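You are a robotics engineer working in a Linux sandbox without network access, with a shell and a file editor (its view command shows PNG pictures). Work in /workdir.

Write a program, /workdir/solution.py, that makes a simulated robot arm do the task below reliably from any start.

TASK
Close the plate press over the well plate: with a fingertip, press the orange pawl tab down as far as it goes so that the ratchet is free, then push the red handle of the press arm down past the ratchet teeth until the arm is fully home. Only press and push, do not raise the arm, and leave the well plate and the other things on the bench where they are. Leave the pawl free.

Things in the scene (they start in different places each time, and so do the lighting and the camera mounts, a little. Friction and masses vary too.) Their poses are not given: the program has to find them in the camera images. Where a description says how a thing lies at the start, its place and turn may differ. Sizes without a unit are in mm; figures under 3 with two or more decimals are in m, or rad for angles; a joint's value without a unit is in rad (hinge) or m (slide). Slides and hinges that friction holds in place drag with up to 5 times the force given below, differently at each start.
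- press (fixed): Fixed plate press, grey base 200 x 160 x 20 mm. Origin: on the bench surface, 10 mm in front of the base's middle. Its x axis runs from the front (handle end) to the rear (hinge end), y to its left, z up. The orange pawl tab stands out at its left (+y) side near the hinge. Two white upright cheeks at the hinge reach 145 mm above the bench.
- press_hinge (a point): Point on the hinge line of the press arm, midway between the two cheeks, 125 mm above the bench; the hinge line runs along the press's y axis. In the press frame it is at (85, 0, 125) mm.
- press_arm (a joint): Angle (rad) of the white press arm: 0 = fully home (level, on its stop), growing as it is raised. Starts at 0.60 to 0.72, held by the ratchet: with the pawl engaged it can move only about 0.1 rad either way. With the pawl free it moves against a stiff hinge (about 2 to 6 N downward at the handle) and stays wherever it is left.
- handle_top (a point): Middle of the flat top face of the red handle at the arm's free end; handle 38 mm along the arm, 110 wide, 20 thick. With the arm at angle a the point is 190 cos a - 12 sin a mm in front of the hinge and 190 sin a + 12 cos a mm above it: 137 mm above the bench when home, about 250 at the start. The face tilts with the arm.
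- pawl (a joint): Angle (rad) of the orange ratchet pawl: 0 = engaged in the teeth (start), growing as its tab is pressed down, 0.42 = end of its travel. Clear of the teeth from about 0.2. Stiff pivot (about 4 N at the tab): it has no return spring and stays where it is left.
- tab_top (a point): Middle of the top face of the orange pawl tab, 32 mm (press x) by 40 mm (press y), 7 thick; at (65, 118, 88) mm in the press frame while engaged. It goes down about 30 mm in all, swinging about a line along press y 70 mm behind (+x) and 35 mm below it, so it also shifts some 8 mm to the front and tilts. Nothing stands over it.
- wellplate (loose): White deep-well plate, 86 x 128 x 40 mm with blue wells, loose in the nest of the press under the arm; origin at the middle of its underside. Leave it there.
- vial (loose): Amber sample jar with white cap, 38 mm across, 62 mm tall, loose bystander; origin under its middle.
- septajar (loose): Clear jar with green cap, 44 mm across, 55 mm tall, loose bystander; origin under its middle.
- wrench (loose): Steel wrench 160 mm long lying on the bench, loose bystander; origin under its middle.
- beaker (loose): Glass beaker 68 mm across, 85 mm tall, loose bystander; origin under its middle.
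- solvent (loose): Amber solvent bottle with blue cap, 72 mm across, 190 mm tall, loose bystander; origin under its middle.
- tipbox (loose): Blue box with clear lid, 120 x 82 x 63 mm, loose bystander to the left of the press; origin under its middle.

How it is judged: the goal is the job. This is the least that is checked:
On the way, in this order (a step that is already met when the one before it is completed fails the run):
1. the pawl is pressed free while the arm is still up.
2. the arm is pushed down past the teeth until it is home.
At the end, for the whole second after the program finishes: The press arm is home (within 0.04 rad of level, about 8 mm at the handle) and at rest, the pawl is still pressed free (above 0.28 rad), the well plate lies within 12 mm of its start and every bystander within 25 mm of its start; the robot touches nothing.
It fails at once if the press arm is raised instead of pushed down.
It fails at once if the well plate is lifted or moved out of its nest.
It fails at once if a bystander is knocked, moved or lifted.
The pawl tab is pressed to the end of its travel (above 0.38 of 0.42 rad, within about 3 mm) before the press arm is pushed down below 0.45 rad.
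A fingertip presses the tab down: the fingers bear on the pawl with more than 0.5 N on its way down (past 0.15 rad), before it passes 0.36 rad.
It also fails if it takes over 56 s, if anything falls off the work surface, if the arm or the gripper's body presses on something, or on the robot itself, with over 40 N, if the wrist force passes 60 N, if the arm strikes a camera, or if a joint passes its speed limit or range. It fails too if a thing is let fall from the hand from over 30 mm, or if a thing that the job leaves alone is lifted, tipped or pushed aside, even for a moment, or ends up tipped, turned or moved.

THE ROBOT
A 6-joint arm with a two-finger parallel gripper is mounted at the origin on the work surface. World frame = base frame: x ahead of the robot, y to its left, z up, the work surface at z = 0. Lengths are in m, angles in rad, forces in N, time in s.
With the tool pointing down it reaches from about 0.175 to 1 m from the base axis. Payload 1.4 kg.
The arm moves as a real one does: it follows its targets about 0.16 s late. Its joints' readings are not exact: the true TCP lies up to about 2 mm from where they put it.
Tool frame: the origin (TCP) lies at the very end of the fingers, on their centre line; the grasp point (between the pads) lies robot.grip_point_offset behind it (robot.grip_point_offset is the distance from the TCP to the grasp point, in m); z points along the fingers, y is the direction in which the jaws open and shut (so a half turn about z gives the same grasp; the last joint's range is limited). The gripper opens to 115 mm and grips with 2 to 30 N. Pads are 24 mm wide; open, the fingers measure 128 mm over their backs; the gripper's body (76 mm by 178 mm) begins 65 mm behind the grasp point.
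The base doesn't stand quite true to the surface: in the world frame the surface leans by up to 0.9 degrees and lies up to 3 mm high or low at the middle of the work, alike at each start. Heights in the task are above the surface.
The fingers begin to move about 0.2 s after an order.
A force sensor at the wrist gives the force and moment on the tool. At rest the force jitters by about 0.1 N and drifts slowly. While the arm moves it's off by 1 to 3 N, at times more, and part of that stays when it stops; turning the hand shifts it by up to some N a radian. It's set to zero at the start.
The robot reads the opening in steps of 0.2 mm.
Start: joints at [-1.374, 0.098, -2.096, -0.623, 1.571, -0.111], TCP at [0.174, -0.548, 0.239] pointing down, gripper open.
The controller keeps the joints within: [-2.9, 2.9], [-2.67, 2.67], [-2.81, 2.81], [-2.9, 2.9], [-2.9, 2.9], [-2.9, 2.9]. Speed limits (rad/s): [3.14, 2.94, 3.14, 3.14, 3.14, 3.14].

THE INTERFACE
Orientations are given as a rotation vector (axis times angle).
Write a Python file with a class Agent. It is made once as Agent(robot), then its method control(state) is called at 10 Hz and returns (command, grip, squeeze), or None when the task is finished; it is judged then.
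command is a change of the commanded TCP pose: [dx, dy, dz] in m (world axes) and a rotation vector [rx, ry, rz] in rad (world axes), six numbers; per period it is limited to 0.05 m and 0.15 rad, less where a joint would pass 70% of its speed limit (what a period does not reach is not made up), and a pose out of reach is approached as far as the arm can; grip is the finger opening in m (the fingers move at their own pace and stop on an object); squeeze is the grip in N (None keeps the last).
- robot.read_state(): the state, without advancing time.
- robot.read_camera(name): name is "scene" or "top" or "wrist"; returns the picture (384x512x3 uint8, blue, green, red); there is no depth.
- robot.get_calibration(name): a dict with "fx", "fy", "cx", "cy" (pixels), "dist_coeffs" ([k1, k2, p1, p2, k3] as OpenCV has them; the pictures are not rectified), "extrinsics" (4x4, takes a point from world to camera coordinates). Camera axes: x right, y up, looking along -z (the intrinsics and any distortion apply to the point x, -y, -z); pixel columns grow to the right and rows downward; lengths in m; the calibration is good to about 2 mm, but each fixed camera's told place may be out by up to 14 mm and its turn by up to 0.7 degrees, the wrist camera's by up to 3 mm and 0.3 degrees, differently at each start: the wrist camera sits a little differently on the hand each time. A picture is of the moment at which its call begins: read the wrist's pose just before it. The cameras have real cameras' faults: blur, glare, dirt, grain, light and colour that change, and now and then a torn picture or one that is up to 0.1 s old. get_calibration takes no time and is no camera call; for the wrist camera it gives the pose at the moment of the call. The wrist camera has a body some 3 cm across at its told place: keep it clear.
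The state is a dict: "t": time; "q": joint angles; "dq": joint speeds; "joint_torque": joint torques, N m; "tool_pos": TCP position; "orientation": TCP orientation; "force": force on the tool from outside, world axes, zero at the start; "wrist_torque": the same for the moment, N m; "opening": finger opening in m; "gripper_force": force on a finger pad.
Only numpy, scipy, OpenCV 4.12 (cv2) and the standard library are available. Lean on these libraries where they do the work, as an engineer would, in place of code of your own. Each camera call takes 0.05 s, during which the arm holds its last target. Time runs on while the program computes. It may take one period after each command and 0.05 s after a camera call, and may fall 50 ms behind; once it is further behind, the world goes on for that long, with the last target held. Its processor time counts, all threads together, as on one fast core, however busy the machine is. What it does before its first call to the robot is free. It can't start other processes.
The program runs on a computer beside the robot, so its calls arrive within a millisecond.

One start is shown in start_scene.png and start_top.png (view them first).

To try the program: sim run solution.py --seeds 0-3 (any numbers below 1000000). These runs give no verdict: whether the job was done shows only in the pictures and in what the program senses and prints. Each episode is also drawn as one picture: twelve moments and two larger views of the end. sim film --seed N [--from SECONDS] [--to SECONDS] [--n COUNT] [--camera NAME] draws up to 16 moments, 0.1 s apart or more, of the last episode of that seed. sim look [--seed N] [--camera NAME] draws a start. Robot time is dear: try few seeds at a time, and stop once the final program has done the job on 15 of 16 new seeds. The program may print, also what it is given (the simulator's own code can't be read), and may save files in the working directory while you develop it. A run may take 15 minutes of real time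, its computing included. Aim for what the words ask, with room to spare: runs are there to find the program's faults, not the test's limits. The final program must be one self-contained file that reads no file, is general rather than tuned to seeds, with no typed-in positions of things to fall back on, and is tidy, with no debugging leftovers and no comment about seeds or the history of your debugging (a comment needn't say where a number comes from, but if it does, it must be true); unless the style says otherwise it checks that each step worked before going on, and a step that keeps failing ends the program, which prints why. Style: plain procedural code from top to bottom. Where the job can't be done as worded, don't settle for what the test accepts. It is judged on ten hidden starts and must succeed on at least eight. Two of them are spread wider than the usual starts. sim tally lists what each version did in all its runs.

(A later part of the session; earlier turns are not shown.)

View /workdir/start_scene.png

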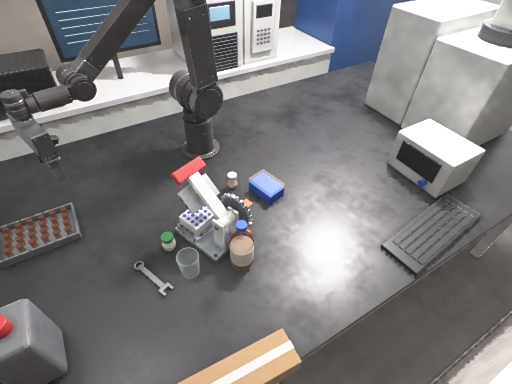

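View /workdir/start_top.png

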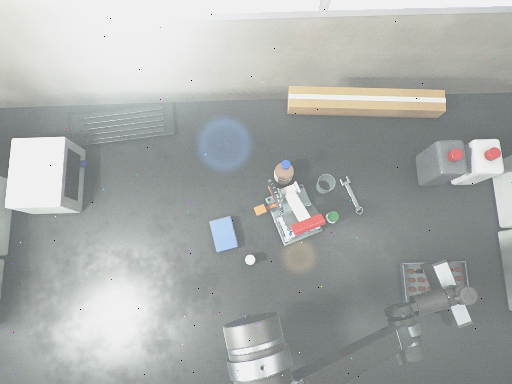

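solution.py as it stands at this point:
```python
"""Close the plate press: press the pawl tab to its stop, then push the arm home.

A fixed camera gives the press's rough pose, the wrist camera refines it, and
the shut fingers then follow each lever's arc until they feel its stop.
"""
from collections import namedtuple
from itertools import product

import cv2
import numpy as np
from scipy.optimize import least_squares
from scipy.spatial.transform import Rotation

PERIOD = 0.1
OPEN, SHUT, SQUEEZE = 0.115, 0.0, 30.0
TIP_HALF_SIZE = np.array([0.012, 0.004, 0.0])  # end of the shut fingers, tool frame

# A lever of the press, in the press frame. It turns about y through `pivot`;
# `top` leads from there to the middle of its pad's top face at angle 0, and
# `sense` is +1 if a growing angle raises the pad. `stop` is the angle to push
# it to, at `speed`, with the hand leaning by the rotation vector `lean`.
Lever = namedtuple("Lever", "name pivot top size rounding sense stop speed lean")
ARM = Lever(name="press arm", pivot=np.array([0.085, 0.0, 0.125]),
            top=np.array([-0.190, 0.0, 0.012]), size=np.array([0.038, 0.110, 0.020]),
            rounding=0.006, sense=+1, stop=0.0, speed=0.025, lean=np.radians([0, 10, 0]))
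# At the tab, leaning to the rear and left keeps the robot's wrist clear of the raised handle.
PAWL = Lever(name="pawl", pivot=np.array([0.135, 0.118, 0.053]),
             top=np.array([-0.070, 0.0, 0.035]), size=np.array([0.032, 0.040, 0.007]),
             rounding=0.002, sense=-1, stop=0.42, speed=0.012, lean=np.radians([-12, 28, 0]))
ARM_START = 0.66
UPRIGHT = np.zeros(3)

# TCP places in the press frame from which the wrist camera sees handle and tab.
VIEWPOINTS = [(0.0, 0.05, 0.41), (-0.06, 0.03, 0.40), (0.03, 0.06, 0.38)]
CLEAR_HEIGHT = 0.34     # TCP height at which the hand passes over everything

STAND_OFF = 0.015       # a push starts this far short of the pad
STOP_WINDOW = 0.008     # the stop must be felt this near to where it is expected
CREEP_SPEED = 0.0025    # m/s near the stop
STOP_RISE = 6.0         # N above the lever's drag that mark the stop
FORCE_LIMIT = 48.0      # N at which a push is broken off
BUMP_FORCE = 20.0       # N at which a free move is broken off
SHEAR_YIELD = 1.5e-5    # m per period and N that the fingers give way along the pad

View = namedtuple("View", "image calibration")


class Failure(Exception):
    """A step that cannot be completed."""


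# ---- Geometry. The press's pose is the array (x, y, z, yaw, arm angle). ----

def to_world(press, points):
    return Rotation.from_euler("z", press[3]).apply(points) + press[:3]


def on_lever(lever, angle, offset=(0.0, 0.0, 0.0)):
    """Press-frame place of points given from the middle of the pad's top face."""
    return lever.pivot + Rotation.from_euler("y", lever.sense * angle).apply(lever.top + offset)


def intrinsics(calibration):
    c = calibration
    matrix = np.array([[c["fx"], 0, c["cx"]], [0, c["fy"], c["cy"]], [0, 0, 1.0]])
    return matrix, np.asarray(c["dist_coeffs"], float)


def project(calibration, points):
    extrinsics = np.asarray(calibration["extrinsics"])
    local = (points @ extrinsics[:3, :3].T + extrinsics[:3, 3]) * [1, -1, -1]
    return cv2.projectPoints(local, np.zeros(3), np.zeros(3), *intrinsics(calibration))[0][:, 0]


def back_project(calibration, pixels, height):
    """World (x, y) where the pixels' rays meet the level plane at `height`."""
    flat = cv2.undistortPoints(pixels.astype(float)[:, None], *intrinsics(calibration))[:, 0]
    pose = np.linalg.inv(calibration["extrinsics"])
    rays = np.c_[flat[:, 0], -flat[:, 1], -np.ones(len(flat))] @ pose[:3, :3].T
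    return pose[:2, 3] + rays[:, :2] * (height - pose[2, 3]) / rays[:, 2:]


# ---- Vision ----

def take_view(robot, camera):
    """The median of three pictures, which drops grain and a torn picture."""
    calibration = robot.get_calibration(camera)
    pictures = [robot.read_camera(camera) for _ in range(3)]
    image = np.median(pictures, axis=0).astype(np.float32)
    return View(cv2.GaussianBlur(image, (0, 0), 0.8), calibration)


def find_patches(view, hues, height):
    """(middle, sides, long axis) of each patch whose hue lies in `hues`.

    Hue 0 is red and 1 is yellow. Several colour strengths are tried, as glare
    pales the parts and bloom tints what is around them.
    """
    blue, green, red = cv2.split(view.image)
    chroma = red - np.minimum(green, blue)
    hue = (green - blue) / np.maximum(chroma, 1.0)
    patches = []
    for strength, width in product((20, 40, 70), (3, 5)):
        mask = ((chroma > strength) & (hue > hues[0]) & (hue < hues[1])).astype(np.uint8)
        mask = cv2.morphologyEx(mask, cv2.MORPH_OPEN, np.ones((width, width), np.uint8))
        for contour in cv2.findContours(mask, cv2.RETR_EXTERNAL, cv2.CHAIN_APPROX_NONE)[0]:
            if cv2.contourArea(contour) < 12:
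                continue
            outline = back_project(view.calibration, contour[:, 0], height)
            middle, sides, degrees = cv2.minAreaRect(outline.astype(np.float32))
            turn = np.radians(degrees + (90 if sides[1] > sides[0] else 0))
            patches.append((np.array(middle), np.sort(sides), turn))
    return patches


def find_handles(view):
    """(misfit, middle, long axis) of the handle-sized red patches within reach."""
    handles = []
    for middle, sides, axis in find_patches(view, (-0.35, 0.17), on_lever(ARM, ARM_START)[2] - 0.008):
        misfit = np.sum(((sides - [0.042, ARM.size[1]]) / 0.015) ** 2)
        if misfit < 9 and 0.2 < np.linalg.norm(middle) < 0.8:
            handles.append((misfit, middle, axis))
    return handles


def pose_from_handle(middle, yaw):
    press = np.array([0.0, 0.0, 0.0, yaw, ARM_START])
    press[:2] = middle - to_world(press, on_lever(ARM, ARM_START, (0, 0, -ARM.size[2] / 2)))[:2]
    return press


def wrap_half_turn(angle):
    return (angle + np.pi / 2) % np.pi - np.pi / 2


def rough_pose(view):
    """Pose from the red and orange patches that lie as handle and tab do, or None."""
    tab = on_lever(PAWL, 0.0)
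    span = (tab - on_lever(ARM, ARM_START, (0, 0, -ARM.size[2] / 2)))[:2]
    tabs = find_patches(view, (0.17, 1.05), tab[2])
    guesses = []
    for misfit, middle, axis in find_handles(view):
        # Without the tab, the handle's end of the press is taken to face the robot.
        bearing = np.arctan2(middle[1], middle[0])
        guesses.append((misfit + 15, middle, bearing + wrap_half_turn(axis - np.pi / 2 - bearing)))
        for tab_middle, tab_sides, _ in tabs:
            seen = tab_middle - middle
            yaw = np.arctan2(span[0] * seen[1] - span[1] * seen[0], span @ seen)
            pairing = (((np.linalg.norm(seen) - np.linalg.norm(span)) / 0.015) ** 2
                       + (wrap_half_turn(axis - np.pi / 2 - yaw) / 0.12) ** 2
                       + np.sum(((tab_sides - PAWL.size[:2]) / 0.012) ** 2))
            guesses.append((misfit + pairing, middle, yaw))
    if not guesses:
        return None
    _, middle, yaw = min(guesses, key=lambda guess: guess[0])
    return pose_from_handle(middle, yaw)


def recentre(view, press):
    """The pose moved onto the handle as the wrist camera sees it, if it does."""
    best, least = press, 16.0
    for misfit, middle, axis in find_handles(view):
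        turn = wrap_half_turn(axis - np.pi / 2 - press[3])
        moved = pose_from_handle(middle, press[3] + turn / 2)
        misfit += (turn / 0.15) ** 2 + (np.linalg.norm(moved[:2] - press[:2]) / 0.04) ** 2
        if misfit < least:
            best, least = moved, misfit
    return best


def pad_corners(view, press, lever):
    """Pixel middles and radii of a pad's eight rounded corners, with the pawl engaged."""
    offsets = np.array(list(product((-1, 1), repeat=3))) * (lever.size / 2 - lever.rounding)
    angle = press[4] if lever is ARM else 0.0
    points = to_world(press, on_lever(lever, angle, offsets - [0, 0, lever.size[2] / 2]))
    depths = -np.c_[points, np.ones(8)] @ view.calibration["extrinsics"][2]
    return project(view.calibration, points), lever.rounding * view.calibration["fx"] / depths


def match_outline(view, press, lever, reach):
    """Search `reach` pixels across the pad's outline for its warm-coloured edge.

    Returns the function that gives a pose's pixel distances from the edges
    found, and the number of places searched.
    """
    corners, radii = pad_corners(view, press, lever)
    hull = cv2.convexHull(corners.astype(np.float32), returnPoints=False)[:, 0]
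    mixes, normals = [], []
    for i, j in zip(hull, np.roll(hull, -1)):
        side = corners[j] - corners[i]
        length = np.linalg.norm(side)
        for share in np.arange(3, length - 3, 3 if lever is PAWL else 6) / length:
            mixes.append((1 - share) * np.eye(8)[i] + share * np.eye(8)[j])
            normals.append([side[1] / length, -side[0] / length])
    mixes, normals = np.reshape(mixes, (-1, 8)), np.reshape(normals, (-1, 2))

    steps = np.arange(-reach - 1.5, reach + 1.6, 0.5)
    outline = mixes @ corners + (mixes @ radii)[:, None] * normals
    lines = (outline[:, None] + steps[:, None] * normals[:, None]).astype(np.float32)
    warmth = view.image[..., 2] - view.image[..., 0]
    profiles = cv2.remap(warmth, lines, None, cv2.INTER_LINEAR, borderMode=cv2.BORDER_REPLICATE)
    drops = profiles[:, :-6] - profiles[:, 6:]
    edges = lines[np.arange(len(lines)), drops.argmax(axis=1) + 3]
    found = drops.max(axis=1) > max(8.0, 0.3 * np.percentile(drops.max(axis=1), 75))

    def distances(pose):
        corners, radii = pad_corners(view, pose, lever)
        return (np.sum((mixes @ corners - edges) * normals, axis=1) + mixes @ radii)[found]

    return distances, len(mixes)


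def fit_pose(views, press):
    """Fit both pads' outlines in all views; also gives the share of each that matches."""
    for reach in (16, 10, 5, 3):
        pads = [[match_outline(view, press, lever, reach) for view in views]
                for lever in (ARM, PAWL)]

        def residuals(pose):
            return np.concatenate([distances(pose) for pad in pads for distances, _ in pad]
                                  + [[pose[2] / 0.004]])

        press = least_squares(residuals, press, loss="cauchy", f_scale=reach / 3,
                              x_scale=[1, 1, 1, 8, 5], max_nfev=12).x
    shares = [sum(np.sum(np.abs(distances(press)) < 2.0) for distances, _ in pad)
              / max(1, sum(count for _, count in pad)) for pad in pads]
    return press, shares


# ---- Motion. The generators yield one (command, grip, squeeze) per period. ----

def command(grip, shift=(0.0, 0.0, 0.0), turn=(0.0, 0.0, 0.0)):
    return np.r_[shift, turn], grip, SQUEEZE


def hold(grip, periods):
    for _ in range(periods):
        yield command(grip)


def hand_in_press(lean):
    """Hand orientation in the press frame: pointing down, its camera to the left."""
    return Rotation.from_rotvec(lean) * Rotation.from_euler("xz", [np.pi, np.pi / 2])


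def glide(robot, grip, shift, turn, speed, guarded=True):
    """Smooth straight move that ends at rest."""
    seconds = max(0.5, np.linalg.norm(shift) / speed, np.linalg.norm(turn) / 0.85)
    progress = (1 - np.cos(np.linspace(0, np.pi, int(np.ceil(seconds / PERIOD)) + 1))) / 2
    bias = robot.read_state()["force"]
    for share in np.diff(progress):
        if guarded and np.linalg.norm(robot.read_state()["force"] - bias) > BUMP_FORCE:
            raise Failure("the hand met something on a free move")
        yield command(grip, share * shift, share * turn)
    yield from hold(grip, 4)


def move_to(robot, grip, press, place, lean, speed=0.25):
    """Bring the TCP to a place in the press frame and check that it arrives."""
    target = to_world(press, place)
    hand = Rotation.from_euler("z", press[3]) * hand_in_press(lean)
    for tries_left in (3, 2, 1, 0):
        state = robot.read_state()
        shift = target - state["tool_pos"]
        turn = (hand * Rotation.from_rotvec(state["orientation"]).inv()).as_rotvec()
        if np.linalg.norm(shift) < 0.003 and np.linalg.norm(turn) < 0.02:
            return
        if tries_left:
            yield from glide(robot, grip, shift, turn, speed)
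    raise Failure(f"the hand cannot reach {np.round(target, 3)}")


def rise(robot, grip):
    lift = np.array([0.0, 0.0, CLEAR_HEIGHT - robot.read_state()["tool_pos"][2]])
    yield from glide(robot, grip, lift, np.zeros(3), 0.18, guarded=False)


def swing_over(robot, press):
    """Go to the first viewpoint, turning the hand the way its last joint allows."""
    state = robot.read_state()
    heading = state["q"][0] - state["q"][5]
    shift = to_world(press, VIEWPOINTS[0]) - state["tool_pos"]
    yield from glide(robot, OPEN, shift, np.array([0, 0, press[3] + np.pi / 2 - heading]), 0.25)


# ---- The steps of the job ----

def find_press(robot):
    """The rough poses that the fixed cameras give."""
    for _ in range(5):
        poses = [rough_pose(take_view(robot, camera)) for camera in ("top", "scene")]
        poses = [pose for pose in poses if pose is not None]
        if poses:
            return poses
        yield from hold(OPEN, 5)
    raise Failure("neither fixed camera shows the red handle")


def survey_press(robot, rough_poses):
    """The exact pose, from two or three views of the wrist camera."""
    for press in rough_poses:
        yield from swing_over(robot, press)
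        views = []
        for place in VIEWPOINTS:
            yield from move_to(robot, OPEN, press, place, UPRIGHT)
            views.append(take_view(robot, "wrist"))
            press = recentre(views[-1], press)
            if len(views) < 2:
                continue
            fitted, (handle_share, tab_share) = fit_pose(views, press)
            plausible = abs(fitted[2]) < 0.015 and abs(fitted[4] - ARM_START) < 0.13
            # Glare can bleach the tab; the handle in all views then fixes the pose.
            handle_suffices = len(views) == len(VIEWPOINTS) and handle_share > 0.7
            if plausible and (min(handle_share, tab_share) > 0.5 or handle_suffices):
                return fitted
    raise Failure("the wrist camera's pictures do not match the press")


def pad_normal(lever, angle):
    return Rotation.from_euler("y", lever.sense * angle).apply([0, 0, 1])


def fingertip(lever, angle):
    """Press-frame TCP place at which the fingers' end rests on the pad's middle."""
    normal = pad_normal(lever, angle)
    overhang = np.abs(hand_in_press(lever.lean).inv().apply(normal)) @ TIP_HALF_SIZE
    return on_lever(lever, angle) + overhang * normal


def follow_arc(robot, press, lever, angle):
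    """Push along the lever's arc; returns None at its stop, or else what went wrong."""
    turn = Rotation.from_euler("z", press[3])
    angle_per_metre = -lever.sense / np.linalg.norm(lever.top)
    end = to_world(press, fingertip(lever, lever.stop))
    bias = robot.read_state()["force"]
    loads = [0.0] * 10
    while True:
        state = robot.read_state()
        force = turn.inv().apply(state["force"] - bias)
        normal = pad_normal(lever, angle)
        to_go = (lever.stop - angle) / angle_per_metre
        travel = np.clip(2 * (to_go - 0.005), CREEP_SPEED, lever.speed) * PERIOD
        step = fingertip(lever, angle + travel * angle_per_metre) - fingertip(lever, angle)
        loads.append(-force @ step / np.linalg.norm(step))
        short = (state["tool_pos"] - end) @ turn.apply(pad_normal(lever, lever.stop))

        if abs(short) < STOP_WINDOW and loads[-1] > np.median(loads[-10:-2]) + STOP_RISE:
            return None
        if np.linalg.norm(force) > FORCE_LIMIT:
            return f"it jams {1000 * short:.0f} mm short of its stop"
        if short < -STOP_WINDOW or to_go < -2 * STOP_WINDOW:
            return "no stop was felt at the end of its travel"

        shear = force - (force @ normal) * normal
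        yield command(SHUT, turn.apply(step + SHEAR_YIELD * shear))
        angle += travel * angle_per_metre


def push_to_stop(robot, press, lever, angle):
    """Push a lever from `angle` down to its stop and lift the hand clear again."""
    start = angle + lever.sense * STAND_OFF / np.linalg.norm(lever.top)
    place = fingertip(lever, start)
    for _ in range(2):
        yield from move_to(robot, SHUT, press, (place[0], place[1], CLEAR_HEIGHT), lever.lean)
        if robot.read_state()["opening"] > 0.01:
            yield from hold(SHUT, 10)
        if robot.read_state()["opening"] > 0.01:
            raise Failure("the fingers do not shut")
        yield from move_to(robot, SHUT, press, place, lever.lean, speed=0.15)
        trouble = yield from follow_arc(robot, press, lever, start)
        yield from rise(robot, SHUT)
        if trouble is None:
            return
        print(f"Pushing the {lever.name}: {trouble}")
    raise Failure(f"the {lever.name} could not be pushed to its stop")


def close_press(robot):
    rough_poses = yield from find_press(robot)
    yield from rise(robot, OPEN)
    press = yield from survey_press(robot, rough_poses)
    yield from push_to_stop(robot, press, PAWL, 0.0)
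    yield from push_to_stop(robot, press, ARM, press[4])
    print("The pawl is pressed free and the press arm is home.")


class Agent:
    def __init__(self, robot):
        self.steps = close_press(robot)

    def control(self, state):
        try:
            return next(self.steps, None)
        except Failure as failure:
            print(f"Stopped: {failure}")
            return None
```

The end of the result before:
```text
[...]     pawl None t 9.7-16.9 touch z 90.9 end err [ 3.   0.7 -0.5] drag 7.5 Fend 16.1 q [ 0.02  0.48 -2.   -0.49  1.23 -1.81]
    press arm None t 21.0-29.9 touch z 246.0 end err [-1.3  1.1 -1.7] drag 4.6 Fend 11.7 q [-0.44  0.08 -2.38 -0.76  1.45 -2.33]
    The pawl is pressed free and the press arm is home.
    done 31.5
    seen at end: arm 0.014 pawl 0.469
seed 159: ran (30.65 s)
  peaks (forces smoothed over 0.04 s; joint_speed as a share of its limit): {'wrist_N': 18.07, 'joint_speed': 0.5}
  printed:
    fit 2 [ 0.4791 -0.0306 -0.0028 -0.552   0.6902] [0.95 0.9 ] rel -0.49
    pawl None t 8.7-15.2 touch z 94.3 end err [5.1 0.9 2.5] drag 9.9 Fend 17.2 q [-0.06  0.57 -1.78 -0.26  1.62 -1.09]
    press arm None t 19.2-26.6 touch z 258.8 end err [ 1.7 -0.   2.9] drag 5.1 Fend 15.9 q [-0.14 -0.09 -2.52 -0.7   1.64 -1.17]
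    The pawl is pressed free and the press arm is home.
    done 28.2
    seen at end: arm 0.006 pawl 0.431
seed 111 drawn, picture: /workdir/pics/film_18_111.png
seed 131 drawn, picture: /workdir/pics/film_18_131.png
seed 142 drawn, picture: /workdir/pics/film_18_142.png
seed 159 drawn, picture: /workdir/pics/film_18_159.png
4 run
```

```bash
cd /workdir; python3 - <<'E'
import pickle,glob,numpy as np
np.set_printoptions(precision=1,suppress=True,linewidth=150)
for f in glob.glob('d/r_*'):
    d=pickle.load(open(f,'rb'))
    if 'tr' in d and abs(d['press'][0]-.4918)<1e-3:
        t=d['tr']['pawl']; print(np.c_[t[:,0],t[:,1:4]*1e3,t[:,4:7]][list(range(0,len(t)-8,3))+list(range(len(t)-8,len(t)))])
E
sim film --seed 131 --from 9 --to 16 --n 4 --camera wrist;sim film --seed 111 --from 16 --to 16.9 --n 2 --camera scene; sim film --seed 131 --from 15 --to 16 --n 2 --camera scene; cd pics; ls -t | head -3; python3 -c "
import cv2,glob,os,numpy as np
f=sorted(glob.glob('part*'),key=os.path.getmtime)[-3:]
cv2.imwrite('../m.png',np.vstack([cv2.resize(i,(1600,i.shape[0]*1600//i.shape[1])) for i in map(cv2.imread,f)]))"
```

View /workdir/m.png

```text
[[  8.9  75.4 118.5 104.7   0.    0.    0. ]
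 [  9.2  74.3 117.9 102.7  -0.5  -0.5  -0.1]
 [  9.5  71.9 118.   99.7   0.    0.4   0. ]
 [  9.8  69.6 118.3  96.9   0.1   0.4   0.1]
 [ 10.1  67.7 118.3  93.9   0.6   0.4   0.3]
 [ 10.4  67.7 118.6  92.6   2.   -3.3  11.1]
 [ 10.7  66.8 118.7  90.5   0.4  -3.5  14.1]
 [ 11.   65.2 118.7  87.2   0.3  -3.1  13.9]
 [ 11.3  63.8 118.7  83.9   0.4  -3.1  13.7]
 [ 11.6  62.6 118.7  80.5  -0.1  -2.4  13.4]
 [ 11.9  61.5 118.7  77.   -0.6  -2.2  13.4]
 [ 12.2  60.6 118.6  73.5  -0.2  -1.3  13.1]
 [ 12.5  60.1 118.6  71.   -0.2  -1.3  13. ]
 [ 12.8  59.9 118.6  69.8  -0.7  -1.5  13.2]
 [ 13.1  59.8 118.6  69.   -1.   -1.6  12.8]
 [ 13.4  59.7 118.6  68.3  -1.5  -1.3  13.2]
 [ 13.7  59.6 118.6  67.6  -1.2  -1.3  13.1]
 [ 14.   59.5 118.6  66.8  -1.5  -0.8  13.2]
 [ 14.3  59.5 118.6  66.1  -1.7  -0.8  13. ]
 [ 14.6  59.4 118.6  65.4  -2.3  -0.6  13.1]
 [ 14.9  59.3 118.6  64.6  -2.6  -0.2  13. ]
 [ 15.2  59.3 118.6  63.9  -3.1  -0.3  13.1]
 [ 15.4  59.2 118.6  63.4  -3.   -0.   13.4]
 [ 15.5  59.2 118.6  63.1  -2.9  -0.   13.2]
 [ 15.6  59.2 118.6  62.9  -3.2  -0.2  13.2]
 [ 15.7  59.2 118.6  62.7  -3.5  -0.3  14.3]
 [ 15.8  59.2 118.6  62.6  -3.9  -0.8  15.6]
 [ 15.9  59.2 118.7  62.5  -4.3  -1.4  16.8]
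 [ 16.   59.3 118.7  62.4  -4.8  -1.4  18.2]
 [ 16.1  59.3 118.7  62.4  -5.1  -2.   19.5]]
picture: /workdir/pics/part_2_131.png
picture: /workdir/pics/part_3_111.png
picture: /workdir/pics/part_4_131.png
part_4_131.png
part_3_111.png
part_2_131.png
```

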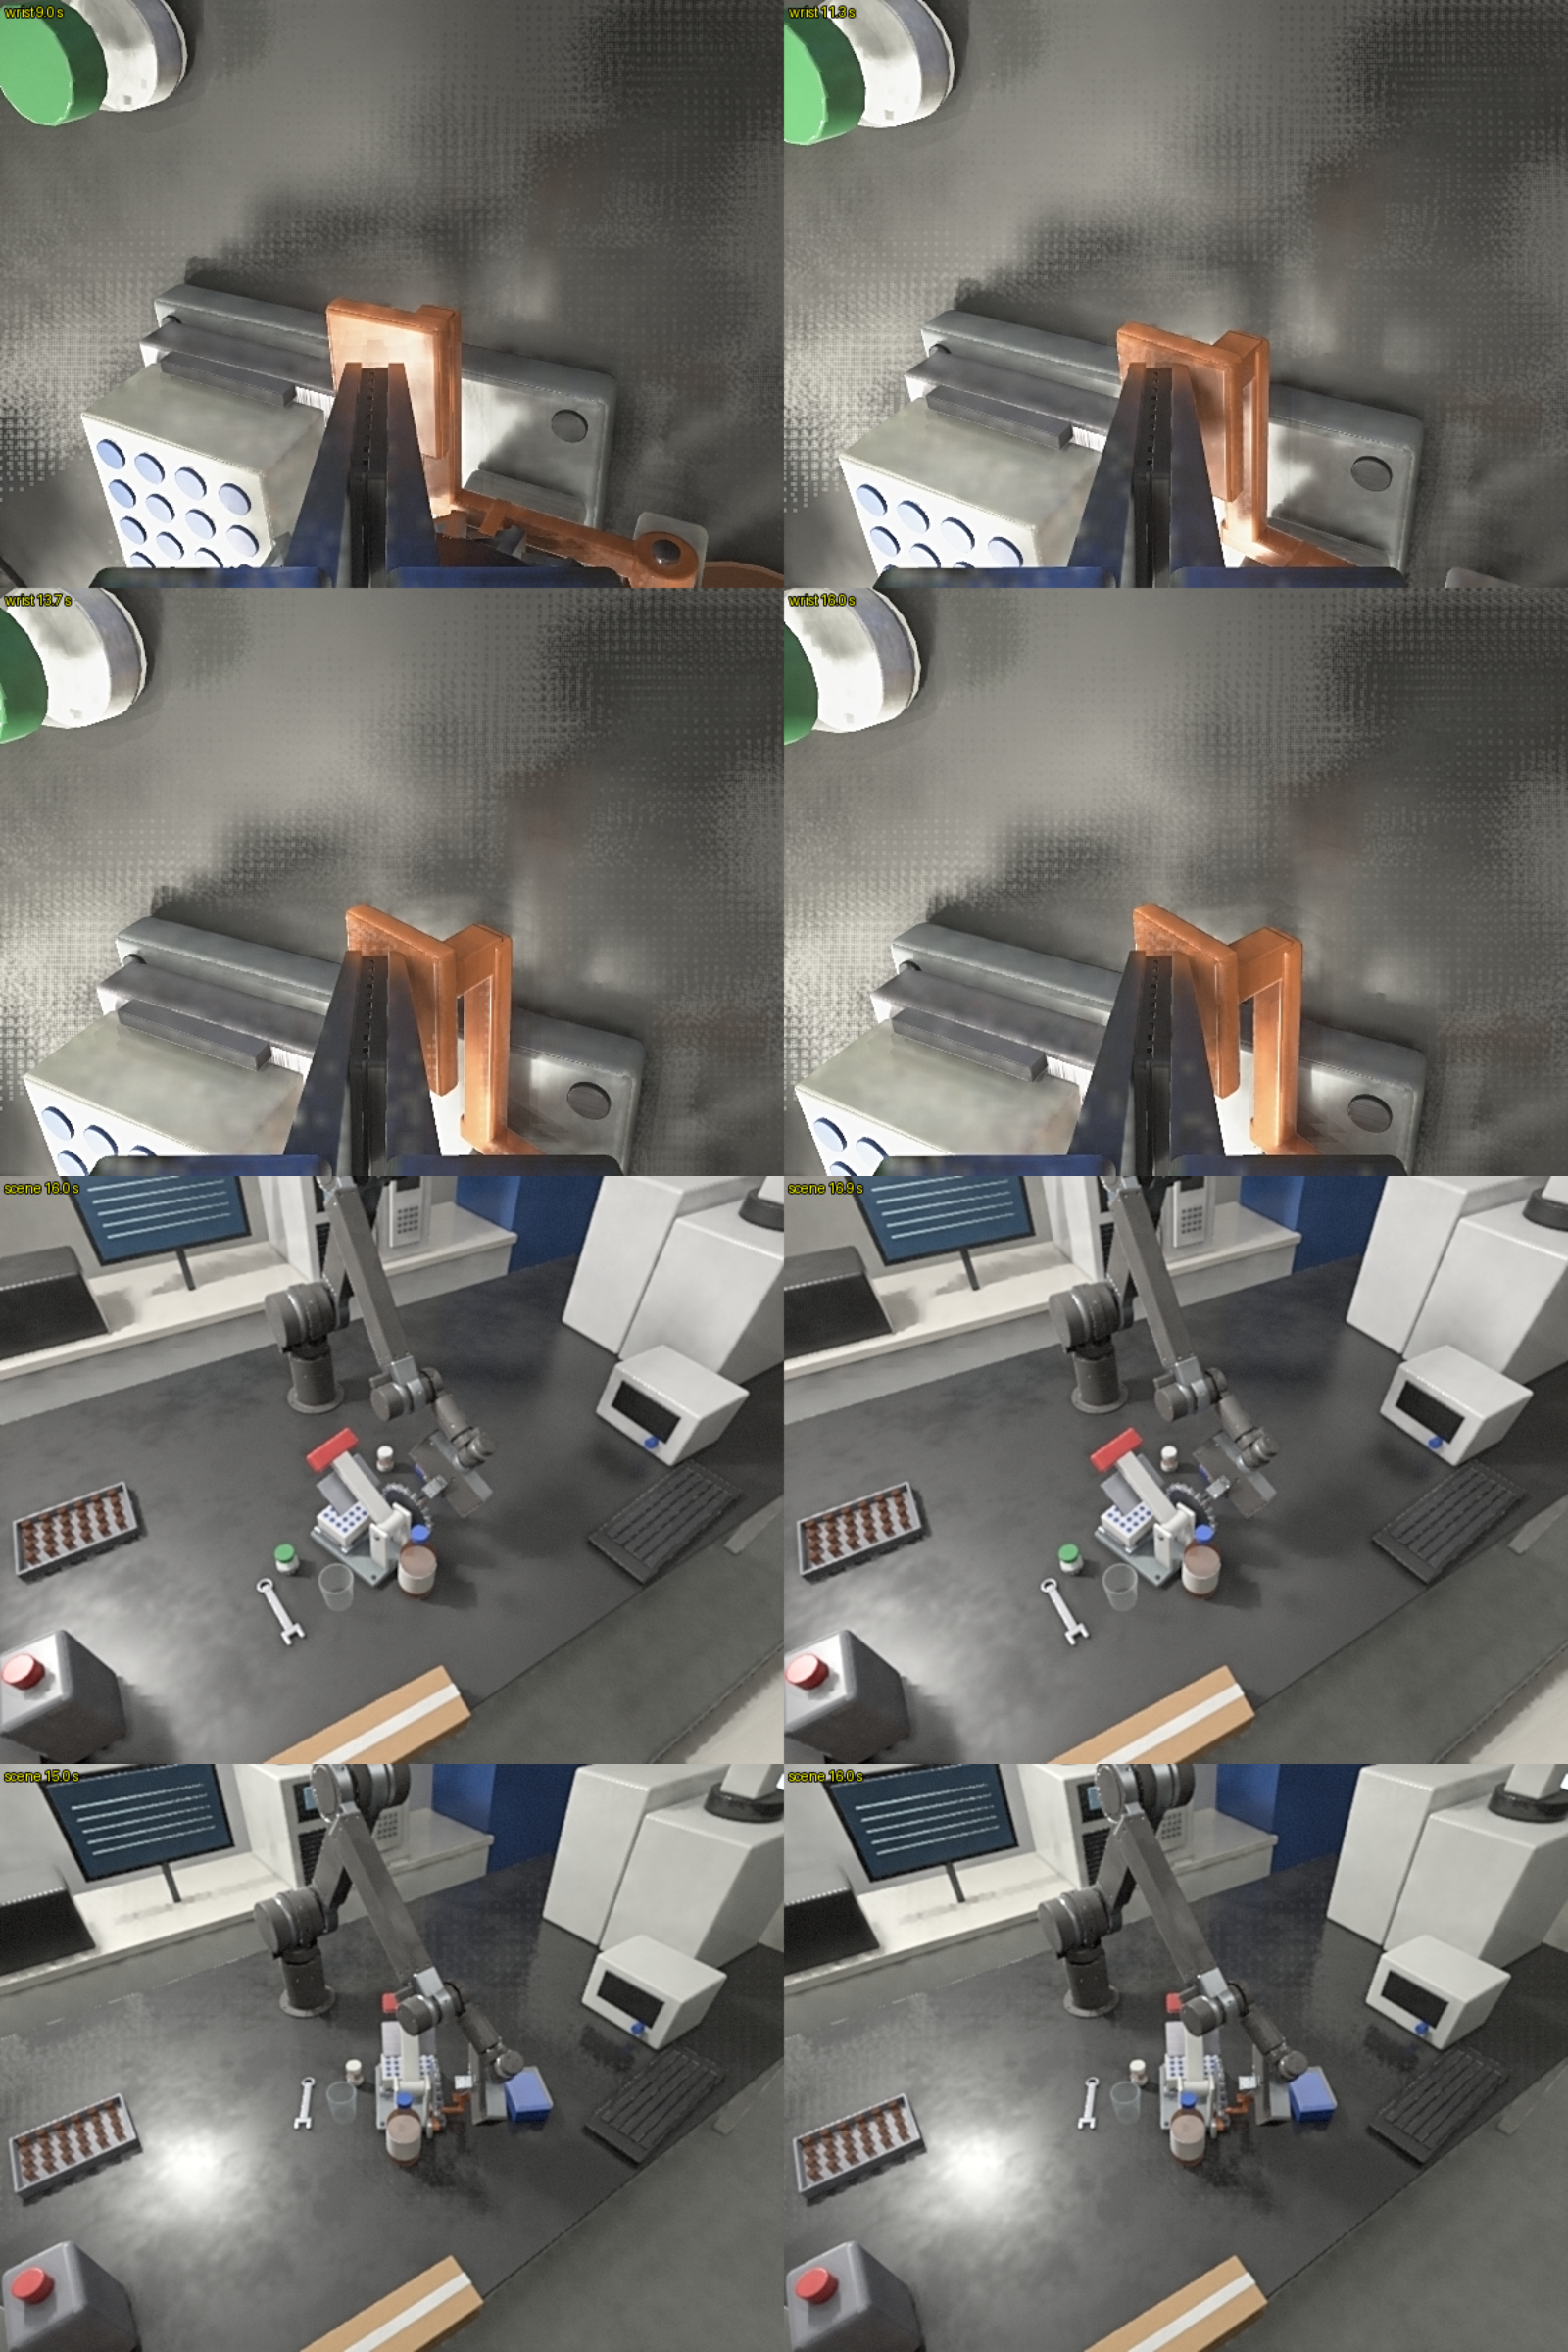

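```bash
cd /workdir; python3 - <<'E'
s=open('solution.py').read()
s=s.replace("lean=np.radians([0, 10, 0]))","lean=np.radians([0, 10, -20]))")
s=s.replace('''ARM = Lever(name="press arm"''','''# At the handle, a slight twist keeps the robot's last joint away from its limit.
ARM = Lever(name="press arm"''')
s=s.replace('''Lever = namedtuple("Lever", "name pivot top size rounding sense stop speed lean")
''','''Lever = namedtuple("Lever", "name pivot top size rounding sense stop speed lean")

''').replace('''# At the tab, leaning''','''
# At the tab, leaning''').replace('''ARM_START = 0.66
''','''
ARM_START = 0.66        # middle of the range in which the press arm starts
''')
s=s.replace("STOP_RISE = 6.0 ","STOP_RISE = 8.0 ")
s=s.replace("    loads = [0.0] * 10\n","    drags = [0.0]\n")
s=s.replace("        loads.append(-force @ step / np.linalg.norm(step))\n","        load = -force @ step / np.linalg.norm(step)\n")
s=s.replace('''        if abs(short) < STOP_WINDOW and loads[-1] > np.median(loads[-10:-2]) + STOP_RISE:
''','''        if short > STOP_WINDOW:
            drags.append(load)
        elif short > -STOP_WINDOW and load > np.median(drags[-7:]) + STOP_RISE:
''')
open('solution.py','w').write(s)
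E
cat solution.py hook.py > dev.py; sim run dev.py --seeds 138,103,0; cat solution.py
```

```text
seed 138: ran (35.0 s, 0.05 s of it while the program computed)
  peaks (forces smoothed over 0.04 s; joint_speed as a share of its limit): {'wrist_N': 15.47, 'joint_speed': 0.36}
  printed:
    fit 2 [0.5439 0.1209 0.0013 0.6705 0.692 ] [0.97 0.94] rel 0.45
    pawl None t 10.2-17.6 touch z 91.4 end err [ 3.1  0.8 -1.6] drag 4.5 Fend 14.2 q [ 0.45  0.53 -1.9  -0.42  1.27 -1.72]
    press arm None t 21.6-30.9 touch z 259.8 end err [ 0.1  1.  -1.7] drag 5.0 Fend 14.4 q [ 0.02  0.09 -2.34 -0.71  1.49 -1.86]
    The pawl is pressed free and the press arm is home.
    done 32.55
    seen at end: arm 0.013 pawl 0.444
seed 103: ran (33.9 s, 0.05 s of it while the program computed)
  peaks (forces smoothed over 0.04 s; joint_speed as a share of its limit): {'wrist_N': 24.41, 'joint_speed': 0.29}
  printed:
    fit 2 [ 0.6058 -0.1564 -0.0009  0.4401  0.6466] [1.  0.9] rel 0.69
    pawl None t 9.9-16.9 touch z 92.1 end err [3.5 0.7 1.5] drag 13.3 Fend 23.2 q [-0.01  0.57 -1.87 -0.5   1.17 -1.95]
    press arm None t 21.1-29.9 touch z 251.1 end err [-0.5  0.8 -0.9] drag 4.8 Fend 16.0 q [-0.45  0.26 -2.15 -0.71  1.46 -2.1 ]
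    The pawl is pressed free and the press arm is home.
    done 31.45
    seen at end: arm 0.020 pawl 0.469
seed 0: ran (35.1 s, 0.05 s of it while the program computed)
  peaks (forces smoothed over 0.04 s; joint_speed as a share of its limit): {'wrist_N': 25.47, 'joint_speed': 0.42}
  printed:
    fit 2 [ 0.5442 -0.1214  0.0007 -0.0074  0.6885] [1.   0.88] rel 0.21
    pawl None t 9.4-17.6 touch z 90.5 end err [ 3.   1.3 -1.6] drag 14.3 Fend 24.3 q [-0.04  0.59 -1.78 -0.31  1.36 -1.55]
    press arm None t 21.6-31.1 touch z 256.2 end err [-1.2  0.6 -1.7] drag 4.7 Fend 15.0 q [-0.39  0.07 -2.36 -0.69  1.54 -1.6 ]
    The pawl is pressed free and the press arm is home.
    done 32.65
    seen at end: arm 0.019 pawl 0.429
seed 0 drawn, picture: /workdir/pics/film_21_0.png
seed 103 drawn, picture: /workdir/pics/film_21_103.png
seed 138 drawn, picture: /workdir/pics/film_21_138.png
3 run
"""Close the plate press: press the pawl tab to its stop, then push the arm home.

A fixed camera gives the press's rough pose, the wrist camera refines it, and
the shut fingers then follow each lever's arc until they feel its stop.
"""
from collections import namedtuple
from itertools import product

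import cv2
import numpy as np
from scipy.optimize import least_squares
from scipy.spatial.transform import Rotation

PERIOD = 0.1
OPEN, SHUT, SQUEEZE = 0.115, 0.0, 30.0
TIP_HALF_SIZE = np.array([0.012, 0.004, 0.0])  # end of the shut fingers, tool frame

# A lever of the press, in the press frame. It turns about y through `pivot`;
# `top` leads from there to the middle of its pad's top face at angle 0, and
# `sense` is +1 if a growing angle raises the pad. `stop` is the angle to push
# it to, at `speed`, with the hand leaning by the rotation vector `lean`.
Lever = namedtuple("Lever", "name pivot top size rounding sense stop speed lean")

# At the handle, a slight twist keeps the robot's last joint away from its limit.
ARM = Lever(name="press arm", pivot=np.array([0.085, 0.0, 0.125]),
            top=np.array([-0.190, 0.0, 0.012]), size=np.array([0.038, 0.110, 0.020]),
            rounding=0.006, sense=+1, stop=0.0, speed=0.025, lean=np.radians([0, 10, -20]))

# At the tab, leaning to the rear and left keeps the robot's wrist clear of the raised handle.
PAWL = Lever(name="pawl", pivot=np.array([0.135, 0.118, 0.053]),
             top=np.array([-0.070, 0.0, 0.035]), size=np.array([0.032, 0.040, 0.007]),
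             rounding=0.002, sense=-1, stop=0.42, speed=0.012, lean=np.radians([-12, 28, 0]))

ARM_START = 0.66        # middle of the range in which the press arm starts
UPRIGHT = np.zeros(3)

# TCP places in the press frame from which the wrist camera sees handle and tab.
VIEWPOINTS = [(0.0, 0.05, 0.41), (-0.06, 0.03, 0.40), (0.03, 0.06, 0.38)]
CLEAR_HEIGHT = 0.34     # TCP height at which the hand passes over everything

STAND_OFF = 0.015       # a push starts this far short of the pad
STOP_WINDOW = 0.008     # the stop must be felt this near to where it is expected
CREEP_SPEED = 0.0025    # m/s near the stop
STOP_RISE = 8.0         # N above the lever's drag that mark the stop
FORCE_LIMIT = 48.0      # N at which a push is broken off
BUMP_FORCE = 20.0       # N at which a free move is broken off
SHEAR_YIELD = 1.5e-5    # m per period and N that the fingers give way along the pad

View = namedtuple("View", "image calibration")


class Failure(Exception):
    """A step that cannot be completed."""


# ---- Geometry. The press's pose is the array (x, y, z, yaw, arm angle). ----

def to_world(press, points):
    return Rotation.from_euler("z", press[3]).apply(points) + press[:3]


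def on_lever(lever, angle, offset=(0.0, 0.0, 0.0)):
    """Press-frame place of points given from the middle of the pad's top face."""
    return lever.pivot + Rotation.from_euler("y", lever.sense * angle).apply(lever.top + offset)


def intrinsics(calibration):
    c = calibration
    matrix = np.array([[c["fx"], 0, c["cx"]], [0, c["fy"], c["cy"]], [0, 0, 1.0]])
    return matrix, np.asarray(c["dist_coeffs"], float)


def project(calibration, points):
    extrinsics = np.asarray(calibration["extrinsics"])
    local = (points @ extrinsics[:3, :3].T + extrinsics[:3, 3]) * [1, -1, -1]
    return cv2.projectPoints(local, np.zeros(3), np.zeros(3), *intrinsics(calibration))[0][:, 0]


def back_project(calibration, pixels, height):
    """World (x, y) where the pixels' rays meet the level plane at `height`."""
    flat = cv2.undistortPoints(pixels.astype(float)[:, None], *intrinsics(calibration))[:, 0]
    pose = np.linalg.inv(calibration["extrinsics"])
    rays = np.c_[flat[:, 0], -flat[:, 1], -np.ones(len(flat))] @ pose[:3, :3].T
    return pose[:2, 3] + rays[:, :2] * (height - pose[2, 3]) / rays[:, 2:]


# ---- Vision ----

def take_view(robot, camera):
    """The median of three pictures, which drops grain and a torn picture."""
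    calibration = robot.get_calibration(camera)
    pictures = [robot.read_camera(camera) for _ in range(3)]
    image = np.median(pictures, axis=0).astype(np.float32)
    return View(cv2.GaussianBlur(image, (0, 0), 0.8), calibration)


def find_patches(view, hues, height):
    """(middle, sides, long axis) of each patch whose hue lies in `hues`.

    Hue 0 is red and 1 is yellow. Several colour strengths are tried, as glare
    pales the parts and bloom tints what is around them.
    """
    blue, green, red = cv2.split(view.image)
    chroma = red - np.minimum(green, blue)
    hue = (green - blue) / np.maximum(chroma, 1.0)
    patches = []
    for strength, width in product((20, 40, 70), (3, 5)):
        mask = ((chroma > strength) & (hue > hues[0]) & (hue < hues[1])).astype(np.uint8)
        mask = cv2.morphologyEx(mask, cv2.MORPH_OPEN, np.ones((width, width), np.uint8))
        for contour in cv2.findContours(mask, cv2.RETR_EXTERNAL, cv2.CHAIN_APPROX_NONE)[0]:
            if cv2.contourArea(contour) < 12:
                continue
            outline = back_project(view.calibration, contour[:, 0], height)
            middle, sides, degrees = cv2.minAreaRect(outline.astype(np.float32))
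            turn = np.radians(degrees + (90 if sides[1] > sides[0] else 0))
            patches.append((np.array(middle), np.sort(sides), turn))
    return patches


def find_handles(view):
    """(misfit, middle, long axis) of the handle-sized red patches within reach."""
    handles = []
    for middle, sides, axis in find_patches(view, (-0.35, 0.17), on_lever(ARM, ARM_START)[2] - 0.008):
        misfit = np.sum(((sides - [0.042, ARM.size[1]]) / 0.015) ** 2)
        if misfit < 9 and 0.2 < np.linalg.norm(middle) < 0.8:
            handles.append((misfit, middle, axis))
    return handles


def pose_from_handle(middle, yaw):
    press = np.array([0.0, 0.0, 0.0, yaw, ARM_START])
    press[:2] = middle - to_world(press, on_lever(ARM, ARM_START, (0, 0, -ARM.size[2] / 2)))[:2]
    return press


def wrap_half_turn(angle):
    return (angle + np.pi / 2) % np.pi - np.pi / 2


def rough_pose(view):
    """Pose from the red and orange patches that lie as handle and tab do, or None."""
    tab = on_lever(PAWL, 0.0)
    span = (tab - on_lever(ARM, ARM_START, (0, 0, -ARM.size[2] / 2)))[:2]
    tabs = find_patches(view, (0.17, 1.05), tab[2])
    guesses = []
    for misfit, middle, axis in find_handles(view):
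        # Without the tab, the handle's end of the press is taken to face the robot.
        bearing = np.arctan2(middle[1], middle[0])
        guesses.append((misfit + 15, middle, bearing + wrap_half_turn(axis - np.pi / 2 - bearing)))
        for tab_middle, tab_sides, _ in tabs:
            seen = tab_middle - middle
            yaw = np.arctan2(span[0] * seen[1] - span[1] * seen[0], span @ seen)
            pairing = (((np.linalg.norm(seen) - np.linalg.norm(span)) / 0.015) ** 2
                       + (wrap_half_turn(axis - np.pi / 2 - yaw) / 0.12) ** 2
                       + np.sum(((tab_sides - PAWL.size[:2]) / 0.012) ** 2))
            guesses.append((misfit + pairing, middle, yaw))
    if not guesses:
        return None
    _, middle, yaw = min(guesses, key=lambda guess: guess[0])
    return pose_from_handle(middle, yaw)


def recentre(view, press):
    """The pose moved onto the handle as the wrist camera sees it, if it does."""
    best, least = press, 16.0
    for misfit, middle, axis in find_handles(view):
        turn = wrap_half_turn(axis - np.pi / 2 - press[3])
        moved = pose_from_handle(middle, press[3] + turn / 2)
        misfit += (turn / 0.15) ** 2 + (np.linalg.norm(moved[:2] - press[:2]) / 0.04) ** 2
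        if misfit < least:
            best, least = moved, misfit
    return best


def pad_corners(view, press, lever):
    """Pixel middles and radii of a pad's eight rounded corners, with the pawl engaged."""
    offsets = np.array(list(product((-1, 1), repeat=3))) * (lever.size / 2 - lever.rounding)
    angle = press[4] if lever is ARM else 0.0
    points = to_world(press, on_lever(lever, angle, offsets - [0, 0, lever.size[2] / 2]))
    depths = -np.c_[points, np.ones(8)] @ view.calibration["extrinsics"][2]
    return project(view.calibration, points), lever.rounding * view.calibration["fx"] / depths


def match_outline(view, press, lever, reach):
    """Search `reach` pixels across the pad's outline for its warm-coloured edge.

    Returns the function that gives a pose's pixel distances from the edges
    found, and the number of places searched.
    """
    corners, radii = pad_corners(view, press, lever)
    hull = cv2.convexHull(corners.astype(np.float32), returnPoints=False)[:, 0]
    mixes, normals = [], []
    for i, j in zip(hull, np.roll(hull, -1)):
        side = corners[j] - corners[i]
        length = np.linalg.norm(side)
        for share in np.arange(3, length - 3, 3 if lever is PAWL else 6) / length:
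            mixes.append((1 - share) * np.eye(8)[i] + share * np.eye(8)[j])
            normals.append([side[1] / length, -side[0] / length])
    mixes, normals = np.reshape(mixes, (-1, 8)), np.reshape(normals, (-1, 2))

    steps = np.arange(-reach - 1.5, reach + 1.6, 0.5)
    outline = mixes @ corners + (mixes @ radii)[:, None] * normals
    lines = (outline[:, None] + steps[:, None] * normals[:, None]).astype(np.float32)
    warmth = view.image[..., 2] - view.image[..., 0]
    profiles = cv2.remap(warmth, lines, None, cv2.INTER_LINEAR, borderMode=cv2.BORDER_REPLICATE)
    drops = profiles[:, :-6] - profiles[:, 6:]
    edges = lines[np.arange(len(lines)), drops.argmax(axis=1) + 3]
    found = drops.max(axis=1) > max(8.0, 0.3 * np.percentile(drops.max(axis=1), 75))

    def distances(pose):
        corners, radii = pad_corners(view, pose, lever)
        return (np.sum((mixes @ corners - edges) * normals, axis=1) + mixes @ radii)[found]

    return distances, len(mixes)


def fit_pose(views, press):
    """Fit both pads' outlines in all views; also gives the share of each that matches."""
    for reach in (16, 10, 5, 3):
        pads = [[match_outline(view, press, lever, reach) for view in views]
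                for lever in (ARM, PAWL)]

        def residuals(pose):
            return np.concatenate([distances(pose) for pad in pads for distances, _ in pad]
                                  + [[pose[2] / 0.004]])

        press = least_squares(residuals, press, loss="cauchy", f_scale=reach / 3,
                              x_scale=[1, 1, 1, 8, 5], max_nfev=12).x
    shares = [sum(np.sum(np.abs(distances(press)) < 2.0) for distances, _ in pad)
              / max(1, sum(count for _, count in pad)) for pad in pads]
    return press, shares


# ---- Motion. The generators yield one (command, grip, squeeze) per period. ----

def command(grip, shift=(0.0, 0.0, 0.0), turn=(0.0, 0.0, 0.0)):
    return np.r_[shift, turn], grip, SQUEEZE


def hold(grip, periods):
    for _ in range(periods):
        yield command(grip)


def hand_in_press(lean):
    """Hand orientation in the press frame: pointing down, its camera to the left."""
    return Rotation.from_rotvec(lean) * Rotation.from_euler("xz", [np.pi, np.pi / 2])


def glide(robot, grip, shift, turn, speed, guarded=True):
    """Smooth straight move that ends at rest."""
    seconds = max(0.5, np.linalg.norm(shift) / speed, np.linalg.norm(turn) / 0.85)
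    progress = (1 - np.cos(np.linspace(0, np.pi, int(np.ceil(seconds / PERIOD)) + 1))) / 2
    bias = robot.read_state()["force"]
    for share in np.diff(progress):
        if guarded and np.linalg.norm(robot.read_state()["force"] - bias) > BUMP_FORCE:
            raise Failure("the hand met something on a free move")
        yield command(grip, share * shift, share * turn)
    yield from hold(grip, 4)


def move_to(robot, grip, press, place, lean, speed=0.25):
    """Bring the TCP to a place in the press frame and check that it arrives."""
    target = to_world(press, place)
    hand = Rotation.from_euler("z", press[3]) * hand_in_press(lean)
    for tries_left in (3, 2, 1, 0):
        state = robot.read_state()
        shift = target - state["tool_pos"]
        turn = (hand * Rotation.from_rotvec(state["orientation"]).inv()).as_rotvec()
        if np.linalg.norm(shift) < 0.003 and np.linalg.norm(turn) < 0.02:
            return
        if tries_left:
            yield from glide(robot, grip, shift, turn, speed)
    raise Failure(f"the hand cannot reach {np.round(target, 3)}")


def rise(robot, grip):
    lift = np.array([0.0, 0.0, CLEAR_HEIGHT - robot.read_state()["tool_pos"][2]])
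    yield from glide(robot, grip, lift, np.zeros(3), 0.18, guarded=False)


def swing_over(robot, press):
    """Go to the first viewpoint, turning the hand the way its last joint allows."""
    state = robot.read_state()
    heading = state["q"][0] - state["q"][5]
    shift = to_world(press, VIEWPOINTS[0]) - state["tool_pos"]
    yield from glide(robot, OPEN, shift, np.array([0, 0, press[3] + np.pi / 2 - heading]), 0.25)


# ---- The steps of the job ----

def find_press(robot):
    """The rough poses that the fixed cameras give."""
    for _ in range(5):
        poses = [rough_pose(take_view(robot, camera)) for camera in ("top", "scene")]
        poses = [pose for pose in poses if pose is not None]
        if poses:
            return poses
        yield from hold(OPEN, 5)
    raise Failure("neither fixed camera shows the red handle")


def survey_press(robot, rough_poses):
    """The exact pose, from two or three views of the wrist camera."""
    for press in rough_poses:
        yield from swing_over(robot, press)
        views = []
        for place in VIEWPOINTS:
            yield from move_to(robot, OPEN, press, place, UPRIGHT)
            views.append(take_view(robot, "wrist"))
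            press = recentre(views[-1], press)
            if len(views) < 2:
                continue
            fitted, (handle_share, tab_share) = fit_pose(views, press)
            plausible = abs(fitted[2]) < 0.015 and abs(fitted[4] - ARM_START) < 0.13
            # Glare can bleach the tab; the handle in all views then fixes the pose.
            handle_suffices = len(views) == len(VIEWPOINTS) and handle_share > 0.7
            if plausible and (min(handle_share, tab_share) > 0.5 or handle_suffices):
                return fitted
    raise Failure("the wrist camera's pictures do not match the press")


def pad_normal(lever, angle):
    return Rotation.from_euler("y", lever.sense * angle).apply([0, 0, 1])


def fingertip(lever, angle):
    """Press-frame TCP place at which the fingers' end rests on the pad's middle."""
    normal = pad_normal(lever, angle)
    overhang = np.abs(hand_in_press(lever.lean).inv().apply(normal)) @ TIP_HALF_SIZE
    return on_lever(lever, angle) + overhang * normal


def follow_arc(robot, press, lever, angle):
    """Push along the lever's arc; returns None at its stop, or else what went wrong."""
    turn = Rotation.from_euler("z", press[3])
    angle_per_metre = -lever.sense / np.linalg.norm(lever.top)
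    end = to_world(press, fingertip(lever, lever.stop))
    bias = robot.read_state()["force"]
    drags = [0.0]
    while True:
        state = robot.read_state()
        force = turn.inv().apply(state["force"] - bias)
        normal = pad_normal(lever, angle)
        to_go = (lever.stop - angle) / angle_per_metre
        travel = np.clip(2 * (to_go - 0.005), CREEP_SPEED, lever.speed) * PERIOD
        step = fingertip(lever, angle + travel * angle_per_metre) - fingertip(lever, angle)
        load = -force @ step / np.linalg.norm(step)
        short = (state["tool_pos"] - end) @ turn.apply(pad_normal(lever, lever.stop))

        if short > STOP_WINDOW:
            drags.append(load)
        elif short > -STOP_WINDOW and load > np.median(drags[-7:]) + STOP_RISE:
            return None
        if np.linalg.norm(force) > FORCE_LIMIT:
            return f"it jams {1000 * short:.0f} mm short of its stop"
        if short < -STOP_WINDOW or to_go < -2 * STOP_WINDOW:
            return "no stop was felt at the end of its travel"

        shear = force - (force @ normal) * normal
        yield command(SHUT, turn.apply(step + SHEAR_YIELD * shear))
        angle += travel * angle_per_metre


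def push_to_stop(robot, press, lever, angle):
    """Push a lever from `angle` down to its stop and lift the hand clear again."""
    start = angle + lever.sense * STAND_OFF / np.linalg.norm(lever.top)
    place = fingertip(lever, start)
    for _ in range(2):
        yield from move_to(robot, SHUT, press, (place[0], place[1], CLEAR_HEIGHT), lever.lean)
        if robot.read_state()["opening"] > 0.01:
            yield from hold(SHUT, 10)
        if robot.read_state()["opening"] > 0.01:
            raise Failure("the fingers do not shut")
        yield from move_to(robot, SHUT, press, place, lever.lean, speed=0.15)
        trouble = yield from follow_arc(robot, press, lever, start)
        yield from rise(robot, SHUT)
        if trouble is None:
            return
        print(f"Pushing the {lever.name}: {trouble}")
    raise Failure(f"the {lever.name} could not be pushed to its stop")


def close_press(robot):
    rough_poses = yield from find_press(robot)
    yield from rise(robot, OPEN)
    press = yield from survey_press(robot, rough_poses)
    yield from push_to_stop(robot, press, PAWL, 0.0)
    yield from push_to_stop(robot, press, ARM, press[4])
    print("The pawl is pressed free and the press arm is home.")


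class Agent:
    def __init__(self, robot):
        self.steps = close_press(robot)

    def control(self, state):
        try:
            return next(self.steps, None)
        except Failure as failure:
            print(f"Stopped: {failure}")
            return None
```

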